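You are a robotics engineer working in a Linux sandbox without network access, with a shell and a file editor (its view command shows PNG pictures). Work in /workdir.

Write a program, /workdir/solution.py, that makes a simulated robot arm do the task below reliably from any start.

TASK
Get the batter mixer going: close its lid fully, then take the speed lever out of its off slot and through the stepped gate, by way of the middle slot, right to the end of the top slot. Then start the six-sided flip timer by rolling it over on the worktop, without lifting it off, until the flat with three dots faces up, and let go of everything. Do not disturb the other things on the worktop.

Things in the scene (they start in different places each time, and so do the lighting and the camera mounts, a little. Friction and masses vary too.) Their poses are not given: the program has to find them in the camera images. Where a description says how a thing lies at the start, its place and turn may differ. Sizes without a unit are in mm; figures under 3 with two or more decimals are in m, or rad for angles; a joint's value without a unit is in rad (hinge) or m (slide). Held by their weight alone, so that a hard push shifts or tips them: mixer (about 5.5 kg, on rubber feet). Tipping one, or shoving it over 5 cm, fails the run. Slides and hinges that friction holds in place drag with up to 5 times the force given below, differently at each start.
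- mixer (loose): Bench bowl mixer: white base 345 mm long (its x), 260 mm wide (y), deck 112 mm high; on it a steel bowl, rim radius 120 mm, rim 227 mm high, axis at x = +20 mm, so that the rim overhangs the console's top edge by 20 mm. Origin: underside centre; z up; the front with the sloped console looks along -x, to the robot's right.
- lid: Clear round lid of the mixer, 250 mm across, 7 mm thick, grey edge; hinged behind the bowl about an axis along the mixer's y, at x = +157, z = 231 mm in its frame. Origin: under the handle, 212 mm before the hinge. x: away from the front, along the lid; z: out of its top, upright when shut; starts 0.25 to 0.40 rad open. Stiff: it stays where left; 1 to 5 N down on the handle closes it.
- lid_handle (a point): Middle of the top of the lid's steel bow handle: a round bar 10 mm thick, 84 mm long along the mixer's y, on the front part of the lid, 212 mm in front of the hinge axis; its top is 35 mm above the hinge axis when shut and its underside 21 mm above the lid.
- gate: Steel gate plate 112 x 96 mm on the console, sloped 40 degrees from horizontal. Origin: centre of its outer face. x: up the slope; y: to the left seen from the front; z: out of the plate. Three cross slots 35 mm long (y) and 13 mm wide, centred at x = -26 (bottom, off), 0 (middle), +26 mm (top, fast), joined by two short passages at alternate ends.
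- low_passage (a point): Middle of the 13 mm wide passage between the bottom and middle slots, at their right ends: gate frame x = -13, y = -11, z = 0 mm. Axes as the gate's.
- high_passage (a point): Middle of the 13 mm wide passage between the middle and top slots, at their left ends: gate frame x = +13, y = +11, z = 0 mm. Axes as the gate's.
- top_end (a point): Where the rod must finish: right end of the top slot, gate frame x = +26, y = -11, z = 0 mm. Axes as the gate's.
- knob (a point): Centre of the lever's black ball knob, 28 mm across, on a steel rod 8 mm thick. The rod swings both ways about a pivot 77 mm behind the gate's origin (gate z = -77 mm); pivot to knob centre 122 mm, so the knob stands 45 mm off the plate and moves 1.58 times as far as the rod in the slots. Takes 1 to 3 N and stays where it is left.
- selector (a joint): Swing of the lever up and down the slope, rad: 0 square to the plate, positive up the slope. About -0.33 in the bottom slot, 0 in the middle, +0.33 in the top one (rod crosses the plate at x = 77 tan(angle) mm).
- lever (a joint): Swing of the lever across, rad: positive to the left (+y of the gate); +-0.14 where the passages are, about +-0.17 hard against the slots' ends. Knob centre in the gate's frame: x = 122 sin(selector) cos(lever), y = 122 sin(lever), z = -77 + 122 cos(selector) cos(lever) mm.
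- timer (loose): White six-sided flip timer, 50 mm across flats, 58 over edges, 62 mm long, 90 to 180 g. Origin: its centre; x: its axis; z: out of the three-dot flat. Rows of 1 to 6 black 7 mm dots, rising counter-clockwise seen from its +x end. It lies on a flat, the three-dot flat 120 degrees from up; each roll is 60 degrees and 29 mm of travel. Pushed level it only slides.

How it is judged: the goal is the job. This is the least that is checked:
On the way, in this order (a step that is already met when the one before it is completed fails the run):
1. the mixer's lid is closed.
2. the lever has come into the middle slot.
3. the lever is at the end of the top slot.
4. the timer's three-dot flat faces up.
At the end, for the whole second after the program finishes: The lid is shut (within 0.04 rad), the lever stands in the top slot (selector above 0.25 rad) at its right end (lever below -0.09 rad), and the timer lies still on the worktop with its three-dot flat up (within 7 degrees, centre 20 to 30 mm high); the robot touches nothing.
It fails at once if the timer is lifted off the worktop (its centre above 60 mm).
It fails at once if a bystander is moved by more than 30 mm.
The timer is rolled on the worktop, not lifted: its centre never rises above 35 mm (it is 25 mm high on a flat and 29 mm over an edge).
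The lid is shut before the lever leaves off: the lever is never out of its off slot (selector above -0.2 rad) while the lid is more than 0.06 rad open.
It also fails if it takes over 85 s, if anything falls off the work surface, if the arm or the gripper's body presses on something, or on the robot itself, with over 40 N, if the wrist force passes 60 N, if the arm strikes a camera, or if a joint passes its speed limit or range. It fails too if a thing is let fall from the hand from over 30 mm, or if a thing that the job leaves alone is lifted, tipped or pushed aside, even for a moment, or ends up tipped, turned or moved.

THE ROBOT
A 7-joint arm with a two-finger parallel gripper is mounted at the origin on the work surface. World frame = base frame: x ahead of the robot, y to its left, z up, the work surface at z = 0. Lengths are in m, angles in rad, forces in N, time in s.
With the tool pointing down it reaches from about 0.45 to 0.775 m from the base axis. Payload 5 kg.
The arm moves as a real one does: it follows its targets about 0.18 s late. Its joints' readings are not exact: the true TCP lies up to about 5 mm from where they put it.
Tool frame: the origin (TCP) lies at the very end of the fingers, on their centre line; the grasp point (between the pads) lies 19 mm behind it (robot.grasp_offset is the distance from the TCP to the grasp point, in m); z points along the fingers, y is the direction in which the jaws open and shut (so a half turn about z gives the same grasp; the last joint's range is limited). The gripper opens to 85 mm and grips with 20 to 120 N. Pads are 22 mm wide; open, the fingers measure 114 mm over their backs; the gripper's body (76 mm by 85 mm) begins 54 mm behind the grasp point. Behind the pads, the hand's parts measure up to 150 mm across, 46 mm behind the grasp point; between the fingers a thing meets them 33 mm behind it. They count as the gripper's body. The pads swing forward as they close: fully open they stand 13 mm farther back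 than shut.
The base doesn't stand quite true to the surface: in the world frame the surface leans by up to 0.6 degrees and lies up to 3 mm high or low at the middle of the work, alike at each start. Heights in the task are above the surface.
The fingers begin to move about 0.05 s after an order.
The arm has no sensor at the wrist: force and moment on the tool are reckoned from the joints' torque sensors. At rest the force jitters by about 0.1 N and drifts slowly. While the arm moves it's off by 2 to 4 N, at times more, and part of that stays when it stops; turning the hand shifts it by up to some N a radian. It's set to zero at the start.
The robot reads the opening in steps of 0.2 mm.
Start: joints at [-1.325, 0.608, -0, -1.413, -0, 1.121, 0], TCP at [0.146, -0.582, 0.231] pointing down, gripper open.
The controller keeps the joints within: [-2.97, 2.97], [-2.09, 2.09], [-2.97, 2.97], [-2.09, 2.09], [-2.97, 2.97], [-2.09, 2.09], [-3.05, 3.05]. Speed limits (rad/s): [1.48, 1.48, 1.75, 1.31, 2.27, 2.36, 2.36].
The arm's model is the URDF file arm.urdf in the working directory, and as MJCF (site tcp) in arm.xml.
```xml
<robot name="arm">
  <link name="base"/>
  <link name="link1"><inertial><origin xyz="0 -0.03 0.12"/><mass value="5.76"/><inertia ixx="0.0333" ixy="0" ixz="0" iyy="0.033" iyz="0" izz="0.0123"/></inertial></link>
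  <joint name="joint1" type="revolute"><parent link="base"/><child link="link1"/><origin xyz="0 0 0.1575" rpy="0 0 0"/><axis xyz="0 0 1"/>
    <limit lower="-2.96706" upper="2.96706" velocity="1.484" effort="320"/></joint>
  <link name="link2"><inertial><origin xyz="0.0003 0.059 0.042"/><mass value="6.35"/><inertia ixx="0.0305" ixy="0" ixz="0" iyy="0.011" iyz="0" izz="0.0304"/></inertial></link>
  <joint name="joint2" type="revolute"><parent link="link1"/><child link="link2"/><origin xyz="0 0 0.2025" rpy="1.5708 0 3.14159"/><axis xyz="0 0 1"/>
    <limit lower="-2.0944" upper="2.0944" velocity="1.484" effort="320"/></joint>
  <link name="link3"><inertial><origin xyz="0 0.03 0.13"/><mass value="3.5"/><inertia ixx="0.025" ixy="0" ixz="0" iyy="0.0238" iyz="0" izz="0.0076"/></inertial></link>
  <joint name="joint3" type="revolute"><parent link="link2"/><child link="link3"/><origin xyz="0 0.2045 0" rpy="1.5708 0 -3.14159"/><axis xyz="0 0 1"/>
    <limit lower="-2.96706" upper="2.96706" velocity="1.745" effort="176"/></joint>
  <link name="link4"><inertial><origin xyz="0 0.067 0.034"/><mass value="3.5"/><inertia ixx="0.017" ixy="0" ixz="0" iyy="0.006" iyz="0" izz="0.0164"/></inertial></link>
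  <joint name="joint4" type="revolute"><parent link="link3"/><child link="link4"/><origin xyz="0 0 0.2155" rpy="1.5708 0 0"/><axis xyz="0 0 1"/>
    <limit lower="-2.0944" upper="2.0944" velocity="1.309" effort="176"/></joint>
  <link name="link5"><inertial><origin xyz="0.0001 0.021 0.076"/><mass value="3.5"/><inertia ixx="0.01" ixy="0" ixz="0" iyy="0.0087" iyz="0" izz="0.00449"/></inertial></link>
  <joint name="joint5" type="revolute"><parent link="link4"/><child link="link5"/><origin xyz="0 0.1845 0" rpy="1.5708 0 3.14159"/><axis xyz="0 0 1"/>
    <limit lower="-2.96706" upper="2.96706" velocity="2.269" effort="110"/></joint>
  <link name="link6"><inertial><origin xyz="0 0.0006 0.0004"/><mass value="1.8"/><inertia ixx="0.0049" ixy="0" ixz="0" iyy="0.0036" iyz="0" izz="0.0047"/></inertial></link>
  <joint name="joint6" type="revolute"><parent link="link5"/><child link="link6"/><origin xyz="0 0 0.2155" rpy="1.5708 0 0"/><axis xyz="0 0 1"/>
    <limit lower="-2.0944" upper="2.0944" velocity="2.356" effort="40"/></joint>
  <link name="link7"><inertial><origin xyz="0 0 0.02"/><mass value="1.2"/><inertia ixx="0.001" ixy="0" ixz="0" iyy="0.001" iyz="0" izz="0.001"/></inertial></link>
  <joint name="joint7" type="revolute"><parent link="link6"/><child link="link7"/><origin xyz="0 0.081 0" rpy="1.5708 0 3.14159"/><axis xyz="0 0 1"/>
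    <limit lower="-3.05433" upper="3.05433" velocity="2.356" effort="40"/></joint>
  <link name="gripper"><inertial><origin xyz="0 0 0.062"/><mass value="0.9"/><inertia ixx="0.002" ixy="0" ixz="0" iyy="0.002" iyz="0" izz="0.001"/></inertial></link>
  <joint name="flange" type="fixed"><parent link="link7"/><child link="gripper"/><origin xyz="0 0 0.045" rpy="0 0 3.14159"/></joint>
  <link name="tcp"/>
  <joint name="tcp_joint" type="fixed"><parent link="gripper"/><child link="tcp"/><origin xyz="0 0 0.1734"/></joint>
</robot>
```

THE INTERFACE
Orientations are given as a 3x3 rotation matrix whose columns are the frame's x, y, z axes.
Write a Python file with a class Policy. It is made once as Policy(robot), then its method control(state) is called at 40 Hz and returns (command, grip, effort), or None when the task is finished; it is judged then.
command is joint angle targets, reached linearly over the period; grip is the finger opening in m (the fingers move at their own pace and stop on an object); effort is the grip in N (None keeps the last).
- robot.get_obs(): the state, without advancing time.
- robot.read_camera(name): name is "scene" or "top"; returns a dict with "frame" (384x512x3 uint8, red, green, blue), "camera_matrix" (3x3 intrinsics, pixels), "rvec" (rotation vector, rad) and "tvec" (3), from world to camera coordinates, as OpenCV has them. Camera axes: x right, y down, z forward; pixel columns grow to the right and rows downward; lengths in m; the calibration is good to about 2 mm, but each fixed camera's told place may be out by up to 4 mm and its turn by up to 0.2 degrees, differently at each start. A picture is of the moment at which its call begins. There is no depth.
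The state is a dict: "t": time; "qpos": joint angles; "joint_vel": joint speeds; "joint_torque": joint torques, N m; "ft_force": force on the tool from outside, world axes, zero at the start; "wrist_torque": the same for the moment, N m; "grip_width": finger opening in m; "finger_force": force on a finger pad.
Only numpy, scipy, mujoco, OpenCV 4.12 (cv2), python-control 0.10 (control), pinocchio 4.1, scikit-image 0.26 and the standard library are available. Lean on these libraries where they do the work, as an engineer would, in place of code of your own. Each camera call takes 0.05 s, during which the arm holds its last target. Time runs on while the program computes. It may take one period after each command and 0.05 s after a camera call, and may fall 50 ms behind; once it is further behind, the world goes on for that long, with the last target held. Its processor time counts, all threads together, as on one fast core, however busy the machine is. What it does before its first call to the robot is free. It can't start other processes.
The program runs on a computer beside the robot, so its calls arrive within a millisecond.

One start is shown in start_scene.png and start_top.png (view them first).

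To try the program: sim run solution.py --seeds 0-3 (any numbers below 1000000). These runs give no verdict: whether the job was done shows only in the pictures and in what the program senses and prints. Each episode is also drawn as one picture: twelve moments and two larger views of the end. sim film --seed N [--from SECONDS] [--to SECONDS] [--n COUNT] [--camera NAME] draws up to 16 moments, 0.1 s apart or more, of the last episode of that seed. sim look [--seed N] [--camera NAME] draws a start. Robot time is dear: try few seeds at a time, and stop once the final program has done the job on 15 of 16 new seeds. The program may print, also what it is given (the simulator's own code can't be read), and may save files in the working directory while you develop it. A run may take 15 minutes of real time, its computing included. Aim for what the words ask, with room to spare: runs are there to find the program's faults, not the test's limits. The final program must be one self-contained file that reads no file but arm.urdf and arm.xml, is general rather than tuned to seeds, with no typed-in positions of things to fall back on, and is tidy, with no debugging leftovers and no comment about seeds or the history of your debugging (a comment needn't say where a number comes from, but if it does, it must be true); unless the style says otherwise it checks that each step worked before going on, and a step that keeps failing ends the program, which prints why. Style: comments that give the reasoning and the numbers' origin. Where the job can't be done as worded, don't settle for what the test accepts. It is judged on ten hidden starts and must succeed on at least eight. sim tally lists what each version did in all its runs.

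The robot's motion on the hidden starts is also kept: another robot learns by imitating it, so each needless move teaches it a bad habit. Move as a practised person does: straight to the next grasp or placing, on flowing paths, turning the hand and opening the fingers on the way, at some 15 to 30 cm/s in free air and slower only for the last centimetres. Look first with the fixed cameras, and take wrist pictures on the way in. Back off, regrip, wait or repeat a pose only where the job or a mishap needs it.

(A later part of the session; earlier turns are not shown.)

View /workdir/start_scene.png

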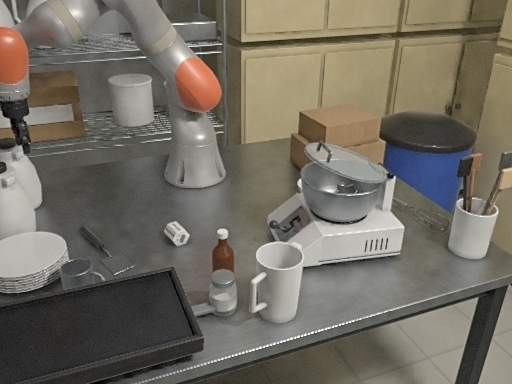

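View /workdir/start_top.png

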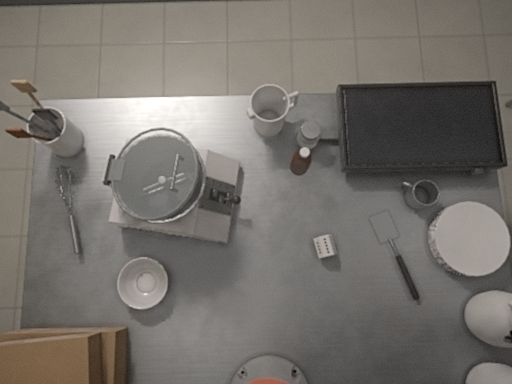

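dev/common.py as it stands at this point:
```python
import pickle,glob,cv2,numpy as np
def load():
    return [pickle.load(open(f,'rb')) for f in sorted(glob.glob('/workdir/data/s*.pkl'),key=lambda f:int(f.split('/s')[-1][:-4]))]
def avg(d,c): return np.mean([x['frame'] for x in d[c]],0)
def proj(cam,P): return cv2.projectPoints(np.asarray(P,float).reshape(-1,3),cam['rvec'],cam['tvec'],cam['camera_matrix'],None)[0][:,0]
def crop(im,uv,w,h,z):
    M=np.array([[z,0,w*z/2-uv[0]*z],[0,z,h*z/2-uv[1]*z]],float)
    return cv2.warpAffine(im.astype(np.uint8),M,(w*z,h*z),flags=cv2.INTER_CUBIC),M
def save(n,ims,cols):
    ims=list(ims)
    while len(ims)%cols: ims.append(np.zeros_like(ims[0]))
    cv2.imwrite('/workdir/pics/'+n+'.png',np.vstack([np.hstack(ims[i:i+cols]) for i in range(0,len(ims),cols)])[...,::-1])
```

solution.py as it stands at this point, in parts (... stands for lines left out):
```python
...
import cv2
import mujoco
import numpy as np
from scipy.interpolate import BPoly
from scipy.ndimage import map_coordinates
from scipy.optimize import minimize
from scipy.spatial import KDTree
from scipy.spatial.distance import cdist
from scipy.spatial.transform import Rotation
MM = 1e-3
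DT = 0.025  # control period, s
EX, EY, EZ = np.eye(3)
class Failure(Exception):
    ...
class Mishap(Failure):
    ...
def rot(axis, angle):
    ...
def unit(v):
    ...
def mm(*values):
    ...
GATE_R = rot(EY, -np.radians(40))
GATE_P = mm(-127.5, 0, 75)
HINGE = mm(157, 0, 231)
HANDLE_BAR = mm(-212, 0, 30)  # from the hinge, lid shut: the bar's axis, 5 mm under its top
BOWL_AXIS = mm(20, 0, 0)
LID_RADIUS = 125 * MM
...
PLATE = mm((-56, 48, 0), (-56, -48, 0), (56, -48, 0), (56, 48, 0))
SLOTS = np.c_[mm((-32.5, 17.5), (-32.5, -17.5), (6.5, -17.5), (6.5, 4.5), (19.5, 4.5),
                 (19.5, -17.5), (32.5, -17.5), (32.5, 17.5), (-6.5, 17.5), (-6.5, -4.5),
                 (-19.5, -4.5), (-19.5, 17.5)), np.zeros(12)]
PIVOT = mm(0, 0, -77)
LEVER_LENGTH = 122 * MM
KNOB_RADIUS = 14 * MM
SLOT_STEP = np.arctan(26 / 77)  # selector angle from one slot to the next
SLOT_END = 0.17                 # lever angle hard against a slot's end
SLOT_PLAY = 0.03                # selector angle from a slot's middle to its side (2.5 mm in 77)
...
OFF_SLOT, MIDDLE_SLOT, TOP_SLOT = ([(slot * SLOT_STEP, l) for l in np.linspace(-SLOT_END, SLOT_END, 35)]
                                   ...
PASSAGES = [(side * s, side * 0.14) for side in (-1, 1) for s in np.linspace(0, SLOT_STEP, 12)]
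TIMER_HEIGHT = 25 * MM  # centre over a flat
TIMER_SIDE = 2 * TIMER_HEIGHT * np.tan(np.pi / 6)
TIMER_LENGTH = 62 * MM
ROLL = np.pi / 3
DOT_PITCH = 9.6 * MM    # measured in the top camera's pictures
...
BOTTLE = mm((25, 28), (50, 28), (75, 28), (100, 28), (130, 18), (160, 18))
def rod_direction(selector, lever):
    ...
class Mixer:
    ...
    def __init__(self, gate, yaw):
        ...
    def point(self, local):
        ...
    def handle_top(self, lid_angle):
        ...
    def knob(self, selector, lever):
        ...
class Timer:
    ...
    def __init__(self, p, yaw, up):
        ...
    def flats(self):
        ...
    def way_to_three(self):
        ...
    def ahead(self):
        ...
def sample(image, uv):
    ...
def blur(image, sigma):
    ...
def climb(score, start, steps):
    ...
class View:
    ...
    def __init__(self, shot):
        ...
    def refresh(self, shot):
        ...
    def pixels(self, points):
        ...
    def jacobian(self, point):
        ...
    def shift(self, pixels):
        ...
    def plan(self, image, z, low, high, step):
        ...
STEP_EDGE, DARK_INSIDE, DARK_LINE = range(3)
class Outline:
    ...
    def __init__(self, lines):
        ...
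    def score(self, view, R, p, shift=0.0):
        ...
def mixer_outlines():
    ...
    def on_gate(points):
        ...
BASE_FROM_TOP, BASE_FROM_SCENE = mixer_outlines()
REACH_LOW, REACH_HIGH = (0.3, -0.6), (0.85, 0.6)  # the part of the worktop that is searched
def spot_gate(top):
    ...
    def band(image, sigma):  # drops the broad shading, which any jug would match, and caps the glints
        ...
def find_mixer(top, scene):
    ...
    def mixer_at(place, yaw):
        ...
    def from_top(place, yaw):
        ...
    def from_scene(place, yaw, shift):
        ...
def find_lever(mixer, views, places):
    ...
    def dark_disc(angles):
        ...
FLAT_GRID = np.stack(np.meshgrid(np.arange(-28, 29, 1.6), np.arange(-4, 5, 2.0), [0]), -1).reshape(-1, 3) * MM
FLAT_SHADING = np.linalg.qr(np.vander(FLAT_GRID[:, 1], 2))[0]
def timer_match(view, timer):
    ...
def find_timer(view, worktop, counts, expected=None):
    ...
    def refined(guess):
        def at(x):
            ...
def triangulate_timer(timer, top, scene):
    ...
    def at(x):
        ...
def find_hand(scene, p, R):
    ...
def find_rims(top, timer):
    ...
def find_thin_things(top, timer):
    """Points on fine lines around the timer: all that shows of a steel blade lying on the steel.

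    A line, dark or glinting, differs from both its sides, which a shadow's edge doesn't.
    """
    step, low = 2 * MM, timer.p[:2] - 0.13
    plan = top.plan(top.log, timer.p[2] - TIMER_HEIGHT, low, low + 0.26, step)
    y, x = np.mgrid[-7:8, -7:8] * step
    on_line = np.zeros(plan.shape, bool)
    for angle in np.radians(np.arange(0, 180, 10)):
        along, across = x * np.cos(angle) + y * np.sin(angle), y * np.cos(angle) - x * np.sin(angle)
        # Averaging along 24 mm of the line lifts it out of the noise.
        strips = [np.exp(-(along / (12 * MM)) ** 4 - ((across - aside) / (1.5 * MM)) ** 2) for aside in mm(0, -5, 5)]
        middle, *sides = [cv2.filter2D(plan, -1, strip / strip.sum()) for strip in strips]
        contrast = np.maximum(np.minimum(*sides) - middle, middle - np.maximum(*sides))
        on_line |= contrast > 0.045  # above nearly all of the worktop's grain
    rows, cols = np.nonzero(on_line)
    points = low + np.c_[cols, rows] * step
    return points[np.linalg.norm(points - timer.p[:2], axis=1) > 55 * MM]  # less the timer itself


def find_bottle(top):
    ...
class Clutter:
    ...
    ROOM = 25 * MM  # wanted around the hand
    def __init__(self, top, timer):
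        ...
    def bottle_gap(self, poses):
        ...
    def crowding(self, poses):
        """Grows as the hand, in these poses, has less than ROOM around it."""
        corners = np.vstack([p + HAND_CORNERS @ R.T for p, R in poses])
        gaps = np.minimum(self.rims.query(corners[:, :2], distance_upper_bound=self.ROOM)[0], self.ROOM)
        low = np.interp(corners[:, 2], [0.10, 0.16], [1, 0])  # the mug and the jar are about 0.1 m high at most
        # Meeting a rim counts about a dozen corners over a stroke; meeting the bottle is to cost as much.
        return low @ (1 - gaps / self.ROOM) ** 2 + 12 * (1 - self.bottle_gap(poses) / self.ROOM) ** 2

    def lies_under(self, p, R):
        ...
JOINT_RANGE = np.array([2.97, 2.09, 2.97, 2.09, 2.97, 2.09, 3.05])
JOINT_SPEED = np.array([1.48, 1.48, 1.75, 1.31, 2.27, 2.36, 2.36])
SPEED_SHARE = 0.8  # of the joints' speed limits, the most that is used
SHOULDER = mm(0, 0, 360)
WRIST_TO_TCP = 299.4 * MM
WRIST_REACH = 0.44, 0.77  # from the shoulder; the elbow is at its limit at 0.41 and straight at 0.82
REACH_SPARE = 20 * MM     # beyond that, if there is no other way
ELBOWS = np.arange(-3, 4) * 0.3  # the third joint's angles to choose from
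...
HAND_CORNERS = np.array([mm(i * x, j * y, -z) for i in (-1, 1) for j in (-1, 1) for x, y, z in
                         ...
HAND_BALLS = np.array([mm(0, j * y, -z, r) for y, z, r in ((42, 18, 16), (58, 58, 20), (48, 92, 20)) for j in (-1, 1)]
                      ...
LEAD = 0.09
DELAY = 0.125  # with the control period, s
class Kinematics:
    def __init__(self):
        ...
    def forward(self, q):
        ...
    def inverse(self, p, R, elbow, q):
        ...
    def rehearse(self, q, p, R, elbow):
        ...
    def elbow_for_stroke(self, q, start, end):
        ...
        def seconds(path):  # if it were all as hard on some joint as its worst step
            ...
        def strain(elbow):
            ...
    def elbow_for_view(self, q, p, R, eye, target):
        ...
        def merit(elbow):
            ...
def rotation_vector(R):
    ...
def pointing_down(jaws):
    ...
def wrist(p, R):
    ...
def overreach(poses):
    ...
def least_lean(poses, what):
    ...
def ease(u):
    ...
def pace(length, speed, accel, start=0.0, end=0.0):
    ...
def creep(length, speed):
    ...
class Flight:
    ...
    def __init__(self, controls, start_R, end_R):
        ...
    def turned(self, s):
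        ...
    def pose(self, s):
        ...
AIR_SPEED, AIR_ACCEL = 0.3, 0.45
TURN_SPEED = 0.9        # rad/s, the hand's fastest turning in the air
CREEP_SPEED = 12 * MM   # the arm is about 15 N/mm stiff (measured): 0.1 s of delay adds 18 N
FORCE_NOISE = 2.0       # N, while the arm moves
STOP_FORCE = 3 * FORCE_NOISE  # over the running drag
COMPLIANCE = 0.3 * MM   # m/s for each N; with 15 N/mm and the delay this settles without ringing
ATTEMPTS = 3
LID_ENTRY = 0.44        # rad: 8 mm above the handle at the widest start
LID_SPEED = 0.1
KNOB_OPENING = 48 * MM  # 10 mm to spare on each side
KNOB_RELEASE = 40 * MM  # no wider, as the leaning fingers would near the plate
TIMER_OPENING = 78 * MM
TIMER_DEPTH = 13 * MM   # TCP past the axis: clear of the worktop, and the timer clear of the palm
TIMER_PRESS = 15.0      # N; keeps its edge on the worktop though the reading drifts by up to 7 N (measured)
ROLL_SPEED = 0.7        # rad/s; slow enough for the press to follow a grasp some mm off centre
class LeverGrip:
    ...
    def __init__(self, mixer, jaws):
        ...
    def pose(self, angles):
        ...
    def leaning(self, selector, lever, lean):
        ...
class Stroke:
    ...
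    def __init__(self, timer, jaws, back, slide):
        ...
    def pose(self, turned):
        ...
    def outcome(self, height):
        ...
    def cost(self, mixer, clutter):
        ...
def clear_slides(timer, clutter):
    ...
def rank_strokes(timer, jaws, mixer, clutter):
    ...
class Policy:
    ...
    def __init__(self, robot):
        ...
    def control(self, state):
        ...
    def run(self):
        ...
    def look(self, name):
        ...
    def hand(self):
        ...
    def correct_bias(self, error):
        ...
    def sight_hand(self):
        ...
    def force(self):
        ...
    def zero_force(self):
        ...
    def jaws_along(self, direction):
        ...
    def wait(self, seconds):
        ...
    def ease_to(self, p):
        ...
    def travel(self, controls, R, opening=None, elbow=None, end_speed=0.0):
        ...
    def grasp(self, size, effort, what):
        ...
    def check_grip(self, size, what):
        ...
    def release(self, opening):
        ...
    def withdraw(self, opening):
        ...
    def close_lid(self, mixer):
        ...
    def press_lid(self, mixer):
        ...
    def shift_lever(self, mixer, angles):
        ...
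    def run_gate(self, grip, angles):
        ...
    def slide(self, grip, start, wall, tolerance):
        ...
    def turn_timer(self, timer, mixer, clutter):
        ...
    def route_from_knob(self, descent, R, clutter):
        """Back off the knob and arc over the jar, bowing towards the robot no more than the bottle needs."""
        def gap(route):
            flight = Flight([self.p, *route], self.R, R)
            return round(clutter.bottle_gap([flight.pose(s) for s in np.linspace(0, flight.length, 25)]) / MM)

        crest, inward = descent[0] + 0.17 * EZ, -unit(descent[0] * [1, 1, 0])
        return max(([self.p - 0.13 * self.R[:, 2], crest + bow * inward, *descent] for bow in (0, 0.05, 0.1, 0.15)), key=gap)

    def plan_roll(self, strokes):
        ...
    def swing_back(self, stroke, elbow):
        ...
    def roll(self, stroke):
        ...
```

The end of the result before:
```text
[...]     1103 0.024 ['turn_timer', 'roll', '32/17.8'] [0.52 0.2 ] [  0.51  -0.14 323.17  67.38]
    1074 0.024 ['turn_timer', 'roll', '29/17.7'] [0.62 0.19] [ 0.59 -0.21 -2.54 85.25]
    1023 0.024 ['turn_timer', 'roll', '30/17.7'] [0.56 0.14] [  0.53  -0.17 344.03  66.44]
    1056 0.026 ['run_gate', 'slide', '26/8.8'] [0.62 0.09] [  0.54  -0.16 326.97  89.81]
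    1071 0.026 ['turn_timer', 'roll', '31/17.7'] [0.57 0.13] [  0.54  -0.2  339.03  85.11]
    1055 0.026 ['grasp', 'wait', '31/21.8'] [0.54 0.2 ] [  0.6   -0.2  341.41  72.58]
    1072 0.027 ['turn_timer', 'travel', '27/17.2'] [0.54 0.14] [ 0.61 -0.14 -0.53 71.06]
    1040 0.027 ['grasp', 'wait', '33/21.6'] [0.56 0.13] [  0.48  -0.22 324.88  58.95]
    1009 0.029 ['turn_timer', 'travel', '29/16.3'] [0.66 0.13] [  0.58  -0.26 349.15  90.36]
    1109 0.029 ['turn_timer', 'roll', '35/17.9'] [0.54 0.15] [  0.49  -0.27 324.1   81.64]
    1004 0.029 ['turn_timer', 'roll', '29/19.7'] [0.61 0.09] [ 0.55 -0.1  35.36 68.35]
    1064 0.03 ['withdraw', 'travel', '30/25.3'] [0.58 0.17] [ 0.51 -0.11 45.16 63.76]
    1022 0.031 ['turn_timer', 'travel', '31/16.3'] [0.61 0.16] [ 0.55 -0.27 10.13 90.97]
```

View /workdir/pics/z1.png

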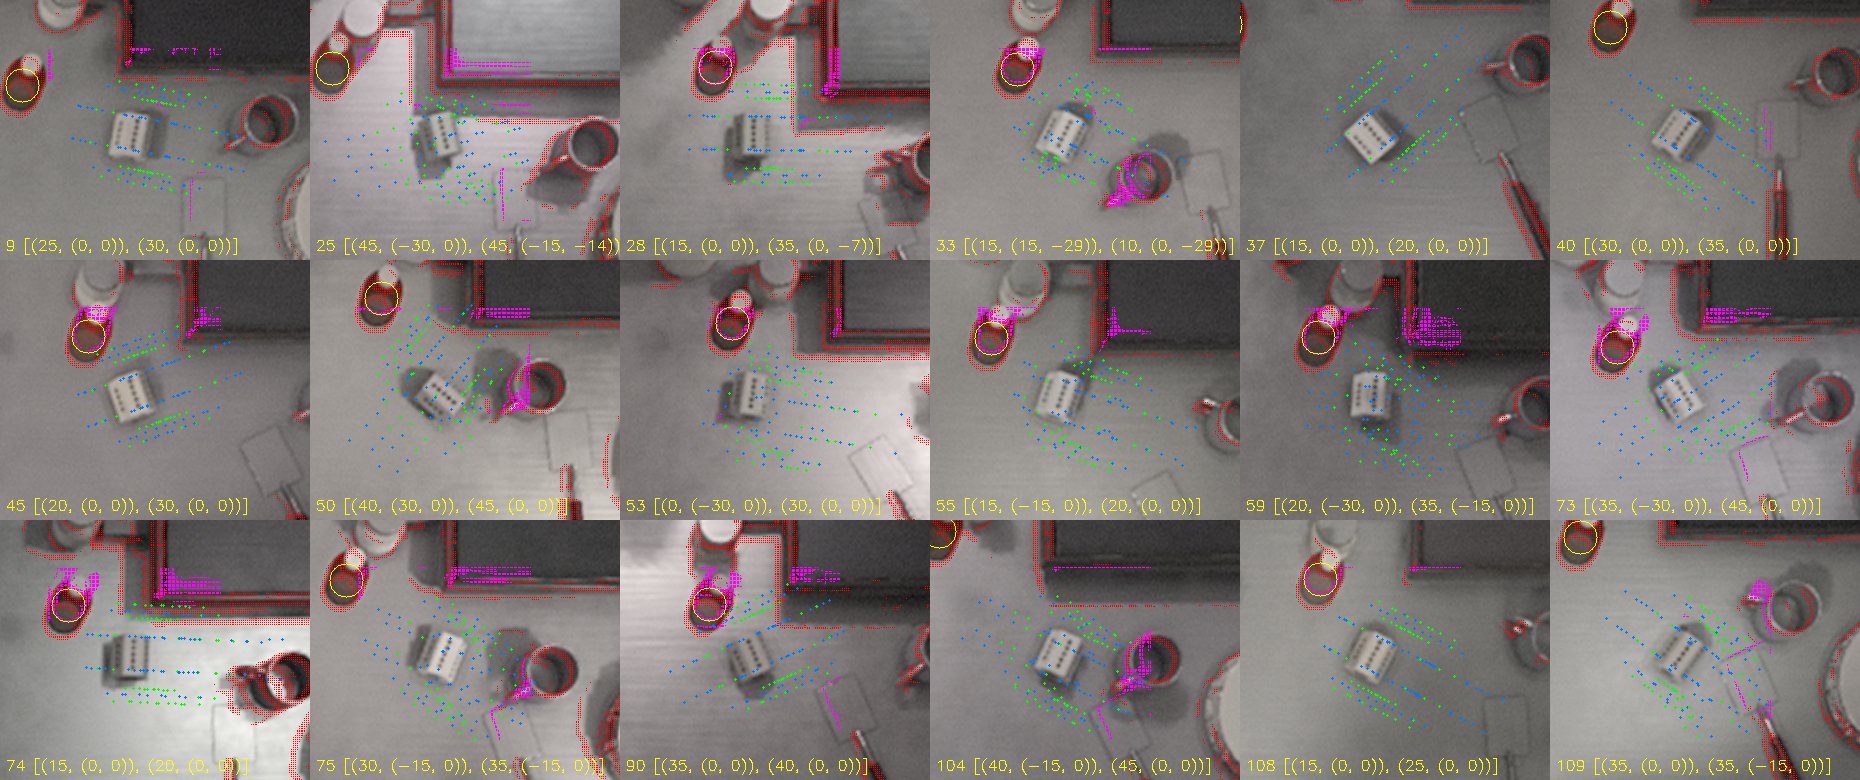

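```bash
cd /workdir/dev && cat > gap.py <<'E'
import sys,os; sys.path.insert(0,'/workdir'); os.chdir('/workdir')
from common import *
from solution import *
L=pickle.load(open('dev/lay.pkl','rb'))
for i in (90,45,73,28,53):
    m,t,lv,c,b=L[i]; r=c.bottle-t.p; print(i,'bottle ahead,axis',round(r@t.ahead()*1e3),round(r@t.R[:,0]*1e3))
    for back in (-10,0,10,20,30,40,45,50,60):
        s=Stroke(t,t.R[:,0],np.radians(back),np.zeros(3)); s2=Stroke(t,t.R[:,0],np.radians(back),-.03*t.R[:,0]); p,R=s.pose(0)
        g=lambda P:round(c.bottle_gap(P)*1e3)
        print('  ',back,'start',g([(p,R)]),'down',g([(p+z*EZ,R) for z in np.arange(0,.15,.01)]),'along',g([(p-z*R[:,2],R) for z in np.arange(0,.15,.01)]),'roll',g([s.pose(a) for a in np.linspace(0,ROLL,9)]),'steered',g([s2.pose(a) for a in np.linspace(0,ROLL,9)]),np.round(s.cost(m,c),1),np.round(s2.cost(m,c),1))
E
python gap.py
```

```text
90 bottle ahead,axis -30 93
   -10 start 4 down 4 along 4 roll 4 steered 4 [ 0.1 46.6] [ 0.1 45. ]
   0 start -1 down -2 along -2 roll -1 steered -1 [ 0.1 44.5] [ 0.1 44.2]
   10 start -6 down -6 along -9 roll -6 steered -6 [ 0.  43.5] [ 0. 46.]
   20 start -9 down -10 along -12 roll -9 steered -9 [ 0.  41.9] [ 0.  46.7]
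   30 start -11 down -12 along -13 roll -11 steered -11 [ 0.  41.5] [ 0. 47.]
   40 start -11 down -13 along -12 roll -11 steered -11 [ 0.  40.6] [ 0.  45.6]
   45 start -12 down -13 along -12 roll -12 steered -12 [ 0.  42.7] [ 0.  46.1]
   50 start -12 down -12 along -12 roll -12 steered -12 [ 0.  43.7] [ 0. 46.]
   60 start -12 down -12 along -12 roll -12 steered -12 [ 0.  46.3] [ 0.  45.9]
45 bottle ahead,axis -35 103
   -10 start 14 down 14 along 14 roll 14 steered 14 [ 0.1 22.1] [ 0.1 19.2]
   0 start 9 down 9 along 9 roll 9 steered 9 [ 0.1 19.3] [ 0.  18.8]
   10 start 5 down 5 along 2 roll 5 steered 5 [ 0.  18.1] [ 0.  19.6]
   20 start 1 down 1 along -2 roll 1 steered 1 [ 0.  19.4] [ 0.  21.2]
   30 start -1 down -1 along -2 roll -1 steered -1 [ 0.  20.6] [ 0.  23.5]
   40 start -1 down -3 along -3 roll -1 steered -1 [ 0.  22.4] [ 0. 25.]
   45 start -2 down -3 along -2 roll -2 steered -2 [ 0.  24.3] [ 0.  26.8]
   50 start -2 down -3 along -2 roll -2 steered -2 [ 0.  26.4] [ 0.  28.3]
   60 start -3 down -3 along -3 roll -3 steered -3 [ 0.  29.5] [ 0.  30.9]
73 bottle ahead,axis -50 110
   -10 start 25 down 25 along 25 roll 25 steered 25 [ 0.1 39.7] [ 0.1 40.5]
   0 start 24 down 24 along 24 roll 24 steered 24 [ 0.1 30.4] [ 0.1 29.8]
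   10 start 19 down 19 along 16 roll 19 steered 19 [ 0.1 22.2] [ 0.1 21.4]
   20 start 15 down 15 along 9 roll 15 steered 15 [ 0.  17.2] [ 0.  15.4]
   30 start 12 down 11 along 5 roll 12 steered 12 [ 0.  14.5] [ 0.  12.6]
   40 start 9 down 8 along 5 roll 9 steered 9 [ 0.  12.7] [ 0.  12.6]
   45 start 8 down 7 along 5 roll 8 steered 8 [ 0.  13.4] [ 0.  13.8]
   50 start 7 down 7 along 5 roll 7 steered 7 [ 0.  14.6] [ 0.  15.4]
   60 start 6 down 6 along 5 roll 6 steered 6 [ 0. 17.] [ 0.  18.5]
28 bottle ahead,axis -58 98
   -10 start 25 down 25 along 25 roll 25 steered 25 [ 0.  28.4] [ 0.  44.7]
   0 start 22 down 22 along 22 roll 22 steered 22 [ 0.  21.2] [ 0.  34.5]
   10 start 16 down 16 along 11 roll 16 steered 16 [ 0.  17.7] [ 0.  28.9]
   20 start 11 down 10 along 1 roll 11 steered 11 [ 0.  16.6] [ 0.  26.7]
   30 start 5 down 5 along -6 roll 5 steered 5 [ 0. 19.] [ 0.  27.5]
   40 start 2 down 1 along -8 roll 2 steered 2 [ 0.  22.5] [ 0.  30.2]
   45 start 0 down 0 along -8 roll 0 steered 0 [ 0.  25.1] [ 0.  32.2]
   50 start -2 down -2 along -8 roll -2 steered -2 [ 0.  28.6] [ 0.  35.1]
   60 start -4 down -4 along -8 roll -4 steered -4 [ 0.  33.7] [ 0.  39.2]
53 bottle ahead,axis -46 99
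   -10 start 20 down 20 along 20 roll 20 steered 20 [ 0.  20.9] [ 0.  16.7]
   0 start 14 down 14 along 14 roll 14 steered 14 [ 0.  18.6] [ 0.  14.9]
   10 start 8 down 8 along 5 roll 8 steered 8 [ 0. 19.] [ 0.  15.7]
   20 start 4 down 3 along -3 roll 4 steered 4 [ 0.  20.9] [ 0.  18.4]
   30 start 1 down -1 along -7 roll 1 steered 1 [ 0.  22.4] [ 0. 22.]
   40 start -2 down -3 along -7 roll -2 steered -2 [ 0.  25.4] [ 0.  26.6]
   45 start -4 down -4 along -7 roll -4 steered -4 [ 0.  27.4] [ 0.  29.3]
   50 start -5 down -5 along -6 roll -5 steered -5 [ 0.  30.1] [ 0.  32.1]
   60 start -6 down -6 along -7 roll -6 steered -6 [ 0.  33.3] [ 0.  36.7]
```

```bash
cd /workdir && python - <<'E'
s=open('solution.py').read()
def rep(a,b):
    global s
    assert s.count(a)==1,(a,s.count(a))
    s=s.replace(a,b)
rep("> 55 * MM]  # less the timer itself","> 60 * MM]  # less the timer itself")
rep('''        # Meeting a rim counts about a dozen corners over a stroke; meeting the bottle is to cost as much.
        return low @ (1 - gaps / self.ROOM) ** 2 + 12 * (1''','''        # A rim may be only a shadow, but the bottle is surely there: it counts as 30 corners.
        return low @ (1 - gaps / self.ROOM) ** 2 + 30 * (1''')
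rep('''        return max(([self.p - 0.13 * self.R[:, 2], crest + bow * inward, *descent] for bow in (0, 0.05, 0.1, 0.15)), key=gap)
''','''        routes = [[self.p - 0.13 * self.R[:, 2], crest + bow * inward, *descent] for bow in (0, 0.05, 0.1, 0.15)]
        return max(routes, key=gap)
''')
open('solution.py','w').write(s)
E
cd dev; cat >> lay.py <<'E'
print([(i,p) for i,p in enumerate(PL) if any(x[2] for x in p)])
E
OMP_NUM_THREADS=1 python lay.py "(33,75,90,55,74,45,53,28,73,109,60,59,9,104,51,86,25,50,19,29,96,81,103,72)"; OMP_NUM_THREADS=1 python mock.py real | cut -c1-150 | tail -27 | head -14
```

View /workdir/pics/z1.png

```text
[[-1.2 -1.2]
 [ 0.6 -0.2]
 [ 2.2  1.5]]
slides 0.26785714285714285
[(19, [(25, 0, 0), (30, 0, -7)]), (25, [(45, -30, 0), (45, -15, -14)]), (28, [(10, 0, 0), (30, 0, -7)]), (51, [(30, 0, 0), (35, 0, -22)]), (60, [(45, 0, 0), (45, 0, -22)]), (83, [(35, 0, 0), (35, 0, -14)]), (102, [(45, 0, 0), (40, -15, -22)])]
bot [-0.01  0.02  0.06  0.11  0.16]
    1090 -0.008 ['turn_timer', 'travel', '-8/17.6'] [0.51 0.21] [ 0.58 -0.2  24.02 90.92]
    1045 0.003 ['turn_timer', 'travel', '3/17.0'] [0.63 0.11] [ 0.59 -0.17 19.22 83.44]
    1073 0.011 ['turn_timer', 'travel', '11/17.5'] [0.61 0.21] [ 0.57 -0.22 30.89 79.56]
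    1053 0.013 ['turn_timer', 'travel', '13/16.9'] [0.59 0.17] [  0.59  -0.13 351.92  92.19]
    1028 0.015 ['turn_timer', 'travel', '15/17.2'] [0.54 0.2 ] [  0.61  -0.13 359.22  76.1 ]
    1033 0.018 ['turn_timer', 'roll', '23/17.4'] [0.5  0.13] [  0.55  -0.19 333.36  68.27]
    1037 0.019 ['run_gate', 'slide', '19/8.5'] [0.62 0.19] [ 0.47 -0.18 41.79 89.27]
    1070 0.021 ['run_gate', 'slide', '21/8.7'] [0.6  0.08] [ 0.52 -0.17  4.27 79.9 ]
    1081 0.022 ['grasp', 'wait', '22/16.9'] [0.58 0.06] [ 0.58 -0.16 14.18 83.51]
    1108 0.024 ['grasp', 'wait', '30/21.4'] [0.57 0.1 ] [  0.55  -0.19 332.41  68.84]
    1103 0.024 ['turn_timer', 'roll', '32/17.8'] [0.52 0.2 ] [  0.51  -0.14 323.17  67.38]
    1074 0.024 ['turn_timer', 'roll', '29/17.7'] [0.62 0.19] [ 0.59 -0.21 -2.54 85.25]
    1023 0.024 ['turn_timer', 'roll', '30/17.7'] [0.56 0.14] [  0.53  -0.17 344.03  66.44]
```

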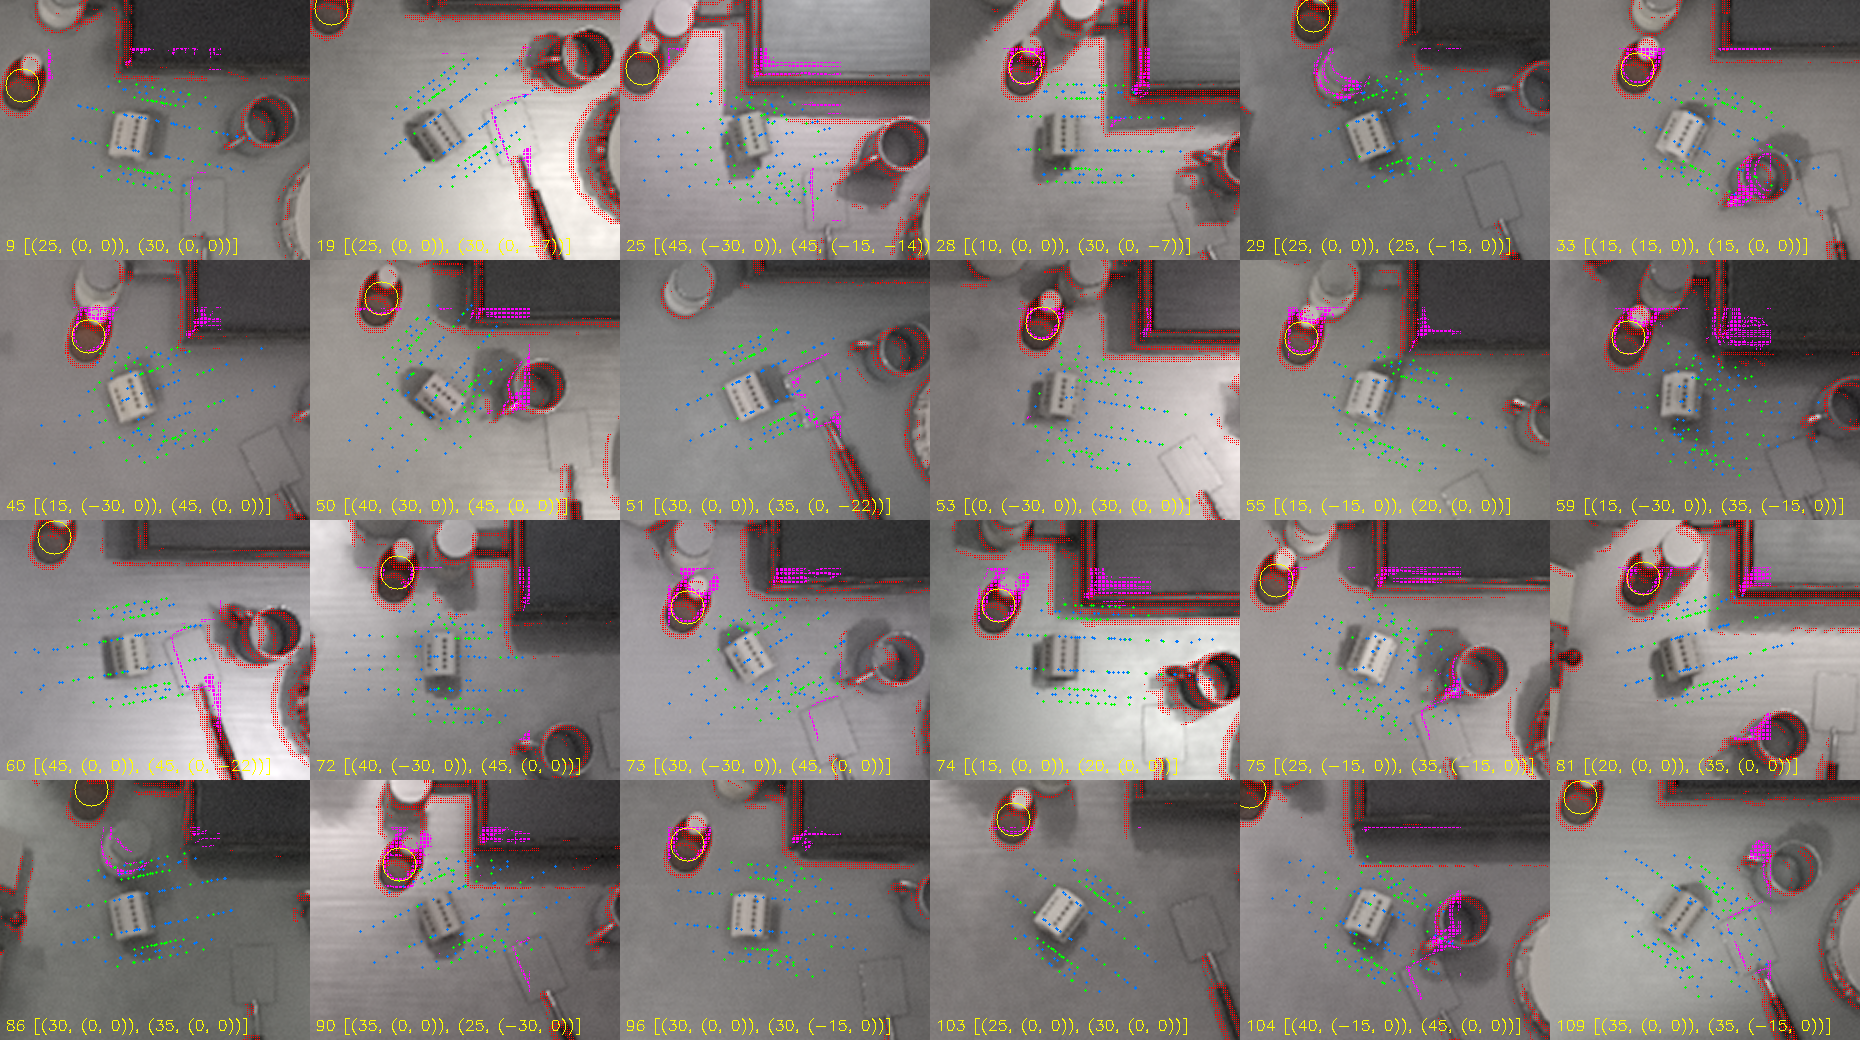

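```bash
cd /workdir/dev && cat > truth.py <<'E'
import sys,os; sys.path.insert(0,'/workdir'); os.chdir('/workdir')
from common import *
from solution import *
D=load();A=np.linspace(0,2*np.pi,48,endpoint=False);U=np.c_[np.cos(A),np.sin(A),0*A]
def ring(v,C,r):
    P=C[:,None]+r*U; uv=v.pixels(P); n=unit(v.pixels(P+U*1e-3)-uv)
    a,b,c=sample(v.soft,uv+n*1.1),sample(v.soft,uv),sample(v.soft,uv-n*1.1)
    return np.tanh((np.abs(a-b)+np.abs(b-c))/.2).mean(1)
def one(i):
    d=D[i];top,sc=View(d['top'][0]),View(d['scene'][0]); m=find_mixer(top,sc); o=[]
    for xs,ys,z,r in(((.36,.70),(-.52,-.24),ZM,RM),((.6,.84),(-.25,.08),ZJ,RJ)):
        C=np.stack(np.meshgrid(np.arange(*xs,.003),np.arange(*ys,.003),[z]),-1).reshape(-1,3)
        s=ring(top,C,r)+ring(sc,C,r); c=C[s.argmax()]
        x,s=climb(lambda x:(ring(top,x[None,:3],x[3])+ring(sc,x[None,:3],x[3]))[0],np.r_[c,r],[.002]*4); o.append(np.r_[x,s])
    ims=[]
    for v,k,x in((top,'top',o[0]),(top,'top',o[1])):
        C,M=crop(d[k][0]['frame'],v.pixels(x[:3]),44,44,2)
        for u in v.pixels(x[:3]+x[3]*U[::2]): cv2.circle(C,tuple((M@np.r_[u,1]).astype(int)),0,(0,255,0))
        ims.append(C)
    im=np.hstack(ims); cv2.putText(im,str(i),(2,10),0,.35,(255,255,0)); return o,im
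ZM,RM,ZJ,RJ=eval(sys.argv[1])
import multiprocessing as mp
R=mp.get_context('fork').Pool(4).map(one,range(len(D))); T=np.array([r[0] for r in R]); np.save('dev/truth.npy',T)
np.set_printoptions(precision=3,suppress=True); print(np.percentile(T,[5,25,50,75,95],axis=0).transpose(1,0,2)); save('z2',[r[1] for r in R],10)
E
OMP_NUM_THREADS=1 python truth.py "(.082,.037,.095,.029)"
```

View /workdir/pics/z2.png

```text
[[[ 0.542 -0.476  0.076  0.034  1.497]
  [ 0.561 -0.464  0.078  0.034  1.628]
  [ 0.573 -0.443  0.079  0.035  1.702]
  [ 0.587 -0.422  0.08   0.035  1.757]
  [ 0.597 -0.349  0.082  0.036  1.837]]

 [[ 0.626 -0.153  0.091  0.028  1.382]
  [ 0.651 -0.109  0.094  0.029  1.447]
  [ 0.669 -0.086  0.095  0.03   1.504]
  [ 0.69  -0.067  0.096  0.03   1.545]
  [ 0.729 -0.044  0.098  0.031  1.646]]]
```

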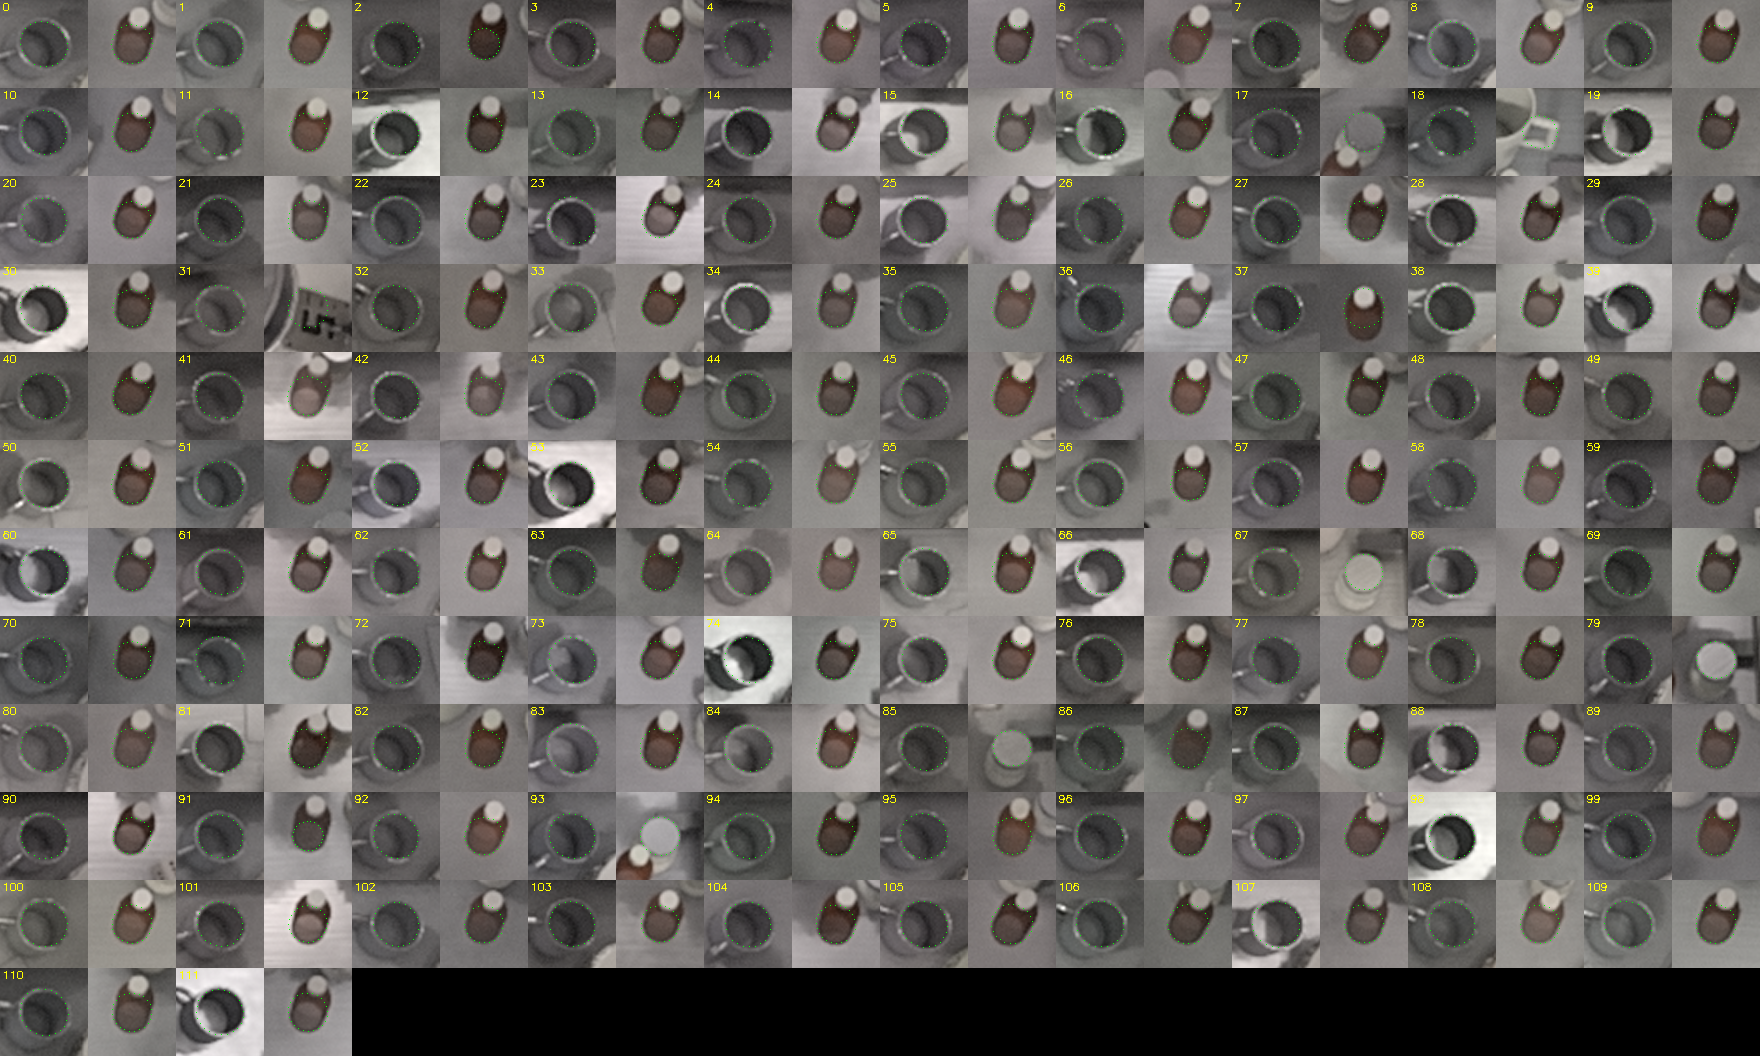

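```bash
cd /workdir/dev && sed -i 's/c=C\[s.argmax()\]/s[np.linalg.norm(C[:,:2]-LAY[i][4],axis=1)<.052]=0; s[np.linalg.norm(C[:,:2]-m.p[:2],axis=1)<.2]=0; c=C[s.argmax()]/; s/^ZM,RM/LAY=pickle.load(open("dev\/lay.pkl","rb"));ZM,RM/' truth.py && OMP_NUM_THREADS=1 python truth.py "(.079,.035,.095,.029)"
```

View /workdir/pics/z2.png

```text
[[[ 0.542 -0.476  0.076  0.034  1.518]
  [ 0.561 -0.464  0.078  0.034  1.636]
  [ 0.574 -0.443  0.079  0.035  1.702]
  [ 0.587 -0.423  0.08   0.035  1.757]
  [ 0.597 -0.349  0.082  0.036  1.841]]

 [[ 0.72  -0.231  0.09   0.027  1.093]
  [ 0.745 -0.171  0.095  0.029  1.204]
  [ 0.764 -0.161  0.098  0.029  1.311]
  [ 0.787 -0.142  0.1    0.03   1.426]
  [ 0.821 -0.117  0.102  0.031  1.536]]]
```

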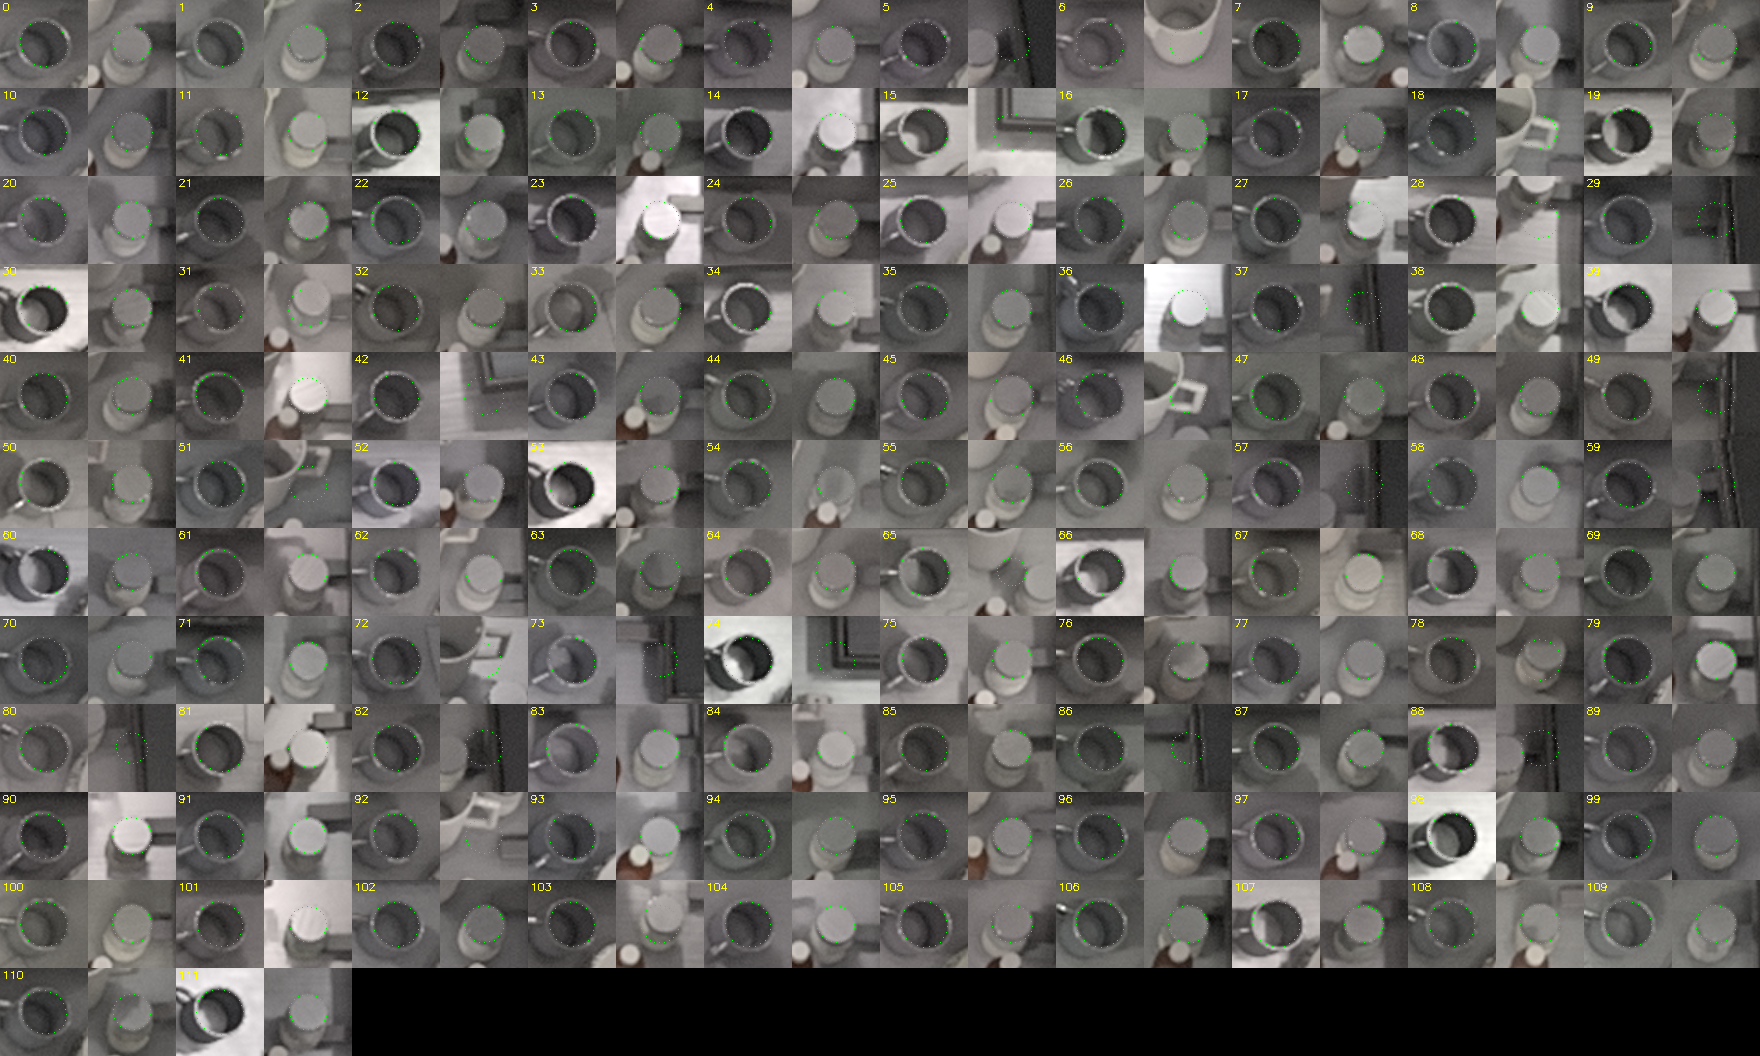

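```bash
cd /workdir/dev && cat > mug.py <<'E'
import sys,os,time; sys.path.insert(0,'/workdir'); os.chdir('/workdir')
from common import *
from solution import *
from scipy.signal import fftconvolve
D=load();T=np.load('dev/truth.npy');L=pickle.load(open('dev/lay.pkl','rb'));V=[]
for d in D:
    top,sc=View(d['top'][0]),View(d['scene'][0]); m=find_mixer(top,sc); V.append((top,sc))
for nv,eps,wd in((1,.03,3),(2,.03,3),(2,.015,3),(2,.05,3),(2,.03,4)):
    o=[]
    for v,t in zip(V,T):
        t0=time.process_time()
        step=3*MM; y,x=np.mgrid[-15:16,-15:16]*step; ring=np.exp(-((np.hypot(x,y)-.035)/(wd*MM))**2); ring=ring/ring.sum()*np.exp(-2j*np.arctan2(y,x))
        f=0
        for w in v[:nv]:
            gy,gx=np.gradient(w.plan(w.log,.079,REACH_LOW,REACH_HIGH,step)); g=gx+1j*gy; f=f+g**2/(abs(g)**2+eps**2)
        r=np.ascontiguousarray(fftconvolve(f,ring,'same').real)/nv; dt=time.process_time()-t0
        c=np.round((t[0,:2]-REACH_LOW)/step).astype(int); W=r[c[1]-3:c[1]+4,c[0]-3:c[0]+4]; tr=W.max(); e=np.linalg.norm(np.array(np.unravel_index(W.argmax(),W.shape))-3)*3; cv2.circle(r,tuple(map(int,c)),6,0,-1); o.append((tr,r.max(),e,*(REACH_LOW+np.array(cv2.minMaxLoc(r)[3])*step)))
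    o=np.array(o); print(nv,eps,wd,'true',np.sort(o[:,0])[[0,1,5,56]].round(2),'false',np.sort(o[:,1])[[56,-2,-1]].round(2),'gap',np.sort(o[:,0]-o[:,1])[:4].round(2),'err',o[:,2].max(),round(dt,3),o[np.argsort(o[:,0]-o[:,1])[:3],3:].round(2).tolist())
E
OMP_NUM_THREADS=1 python mug.py
```

```text
1 0.03 3 true [0.45 0.48 0.54 0.75] false [0.47 0.58 0.61] gap [-0.04 -0.01  0.    0.02] err 6.0 0.012 [[0.76, -0.17], [0.75, -0.16], [0.66, -0.1]]
2 0.03 3 true [0.5  0.51 0.56 0.68] false [0.35 0.49 0.51] gap [0.1  0.12 0.13 0.14] err 6.0 0.012 [[0.72, -0.13], [0.78, -0.14], [0.75, -0.11]]
2 0.015 3 true [0.52 0.53 0.58 0.71] false [0.39 0.53 0.54] gap [0.09 0.1  0.11 0.11] err 6.0 0.01 [[0.72, -0.13], [0.78, -0.14], [0.75, -0.11]]
2 0.05 3 true [0.46 0.48 0.52 0.63] false [0.31 0.44 0.46] gap [0.11 0.14 0.14 0.15] err 6.0 0.026 [[0.72, -0.13], [0.74, -0.16], [0.75, -0.11]]
2 0.03 4 true [0.46 0.48 0.52 0.63] false [0.33 0.46 0.48] gap [0.09 0.1  0.1  0.13] err 6.0 0.02 [[0.72, -0.13], [0.78, -0.14], [0.75, -0.11]]
```

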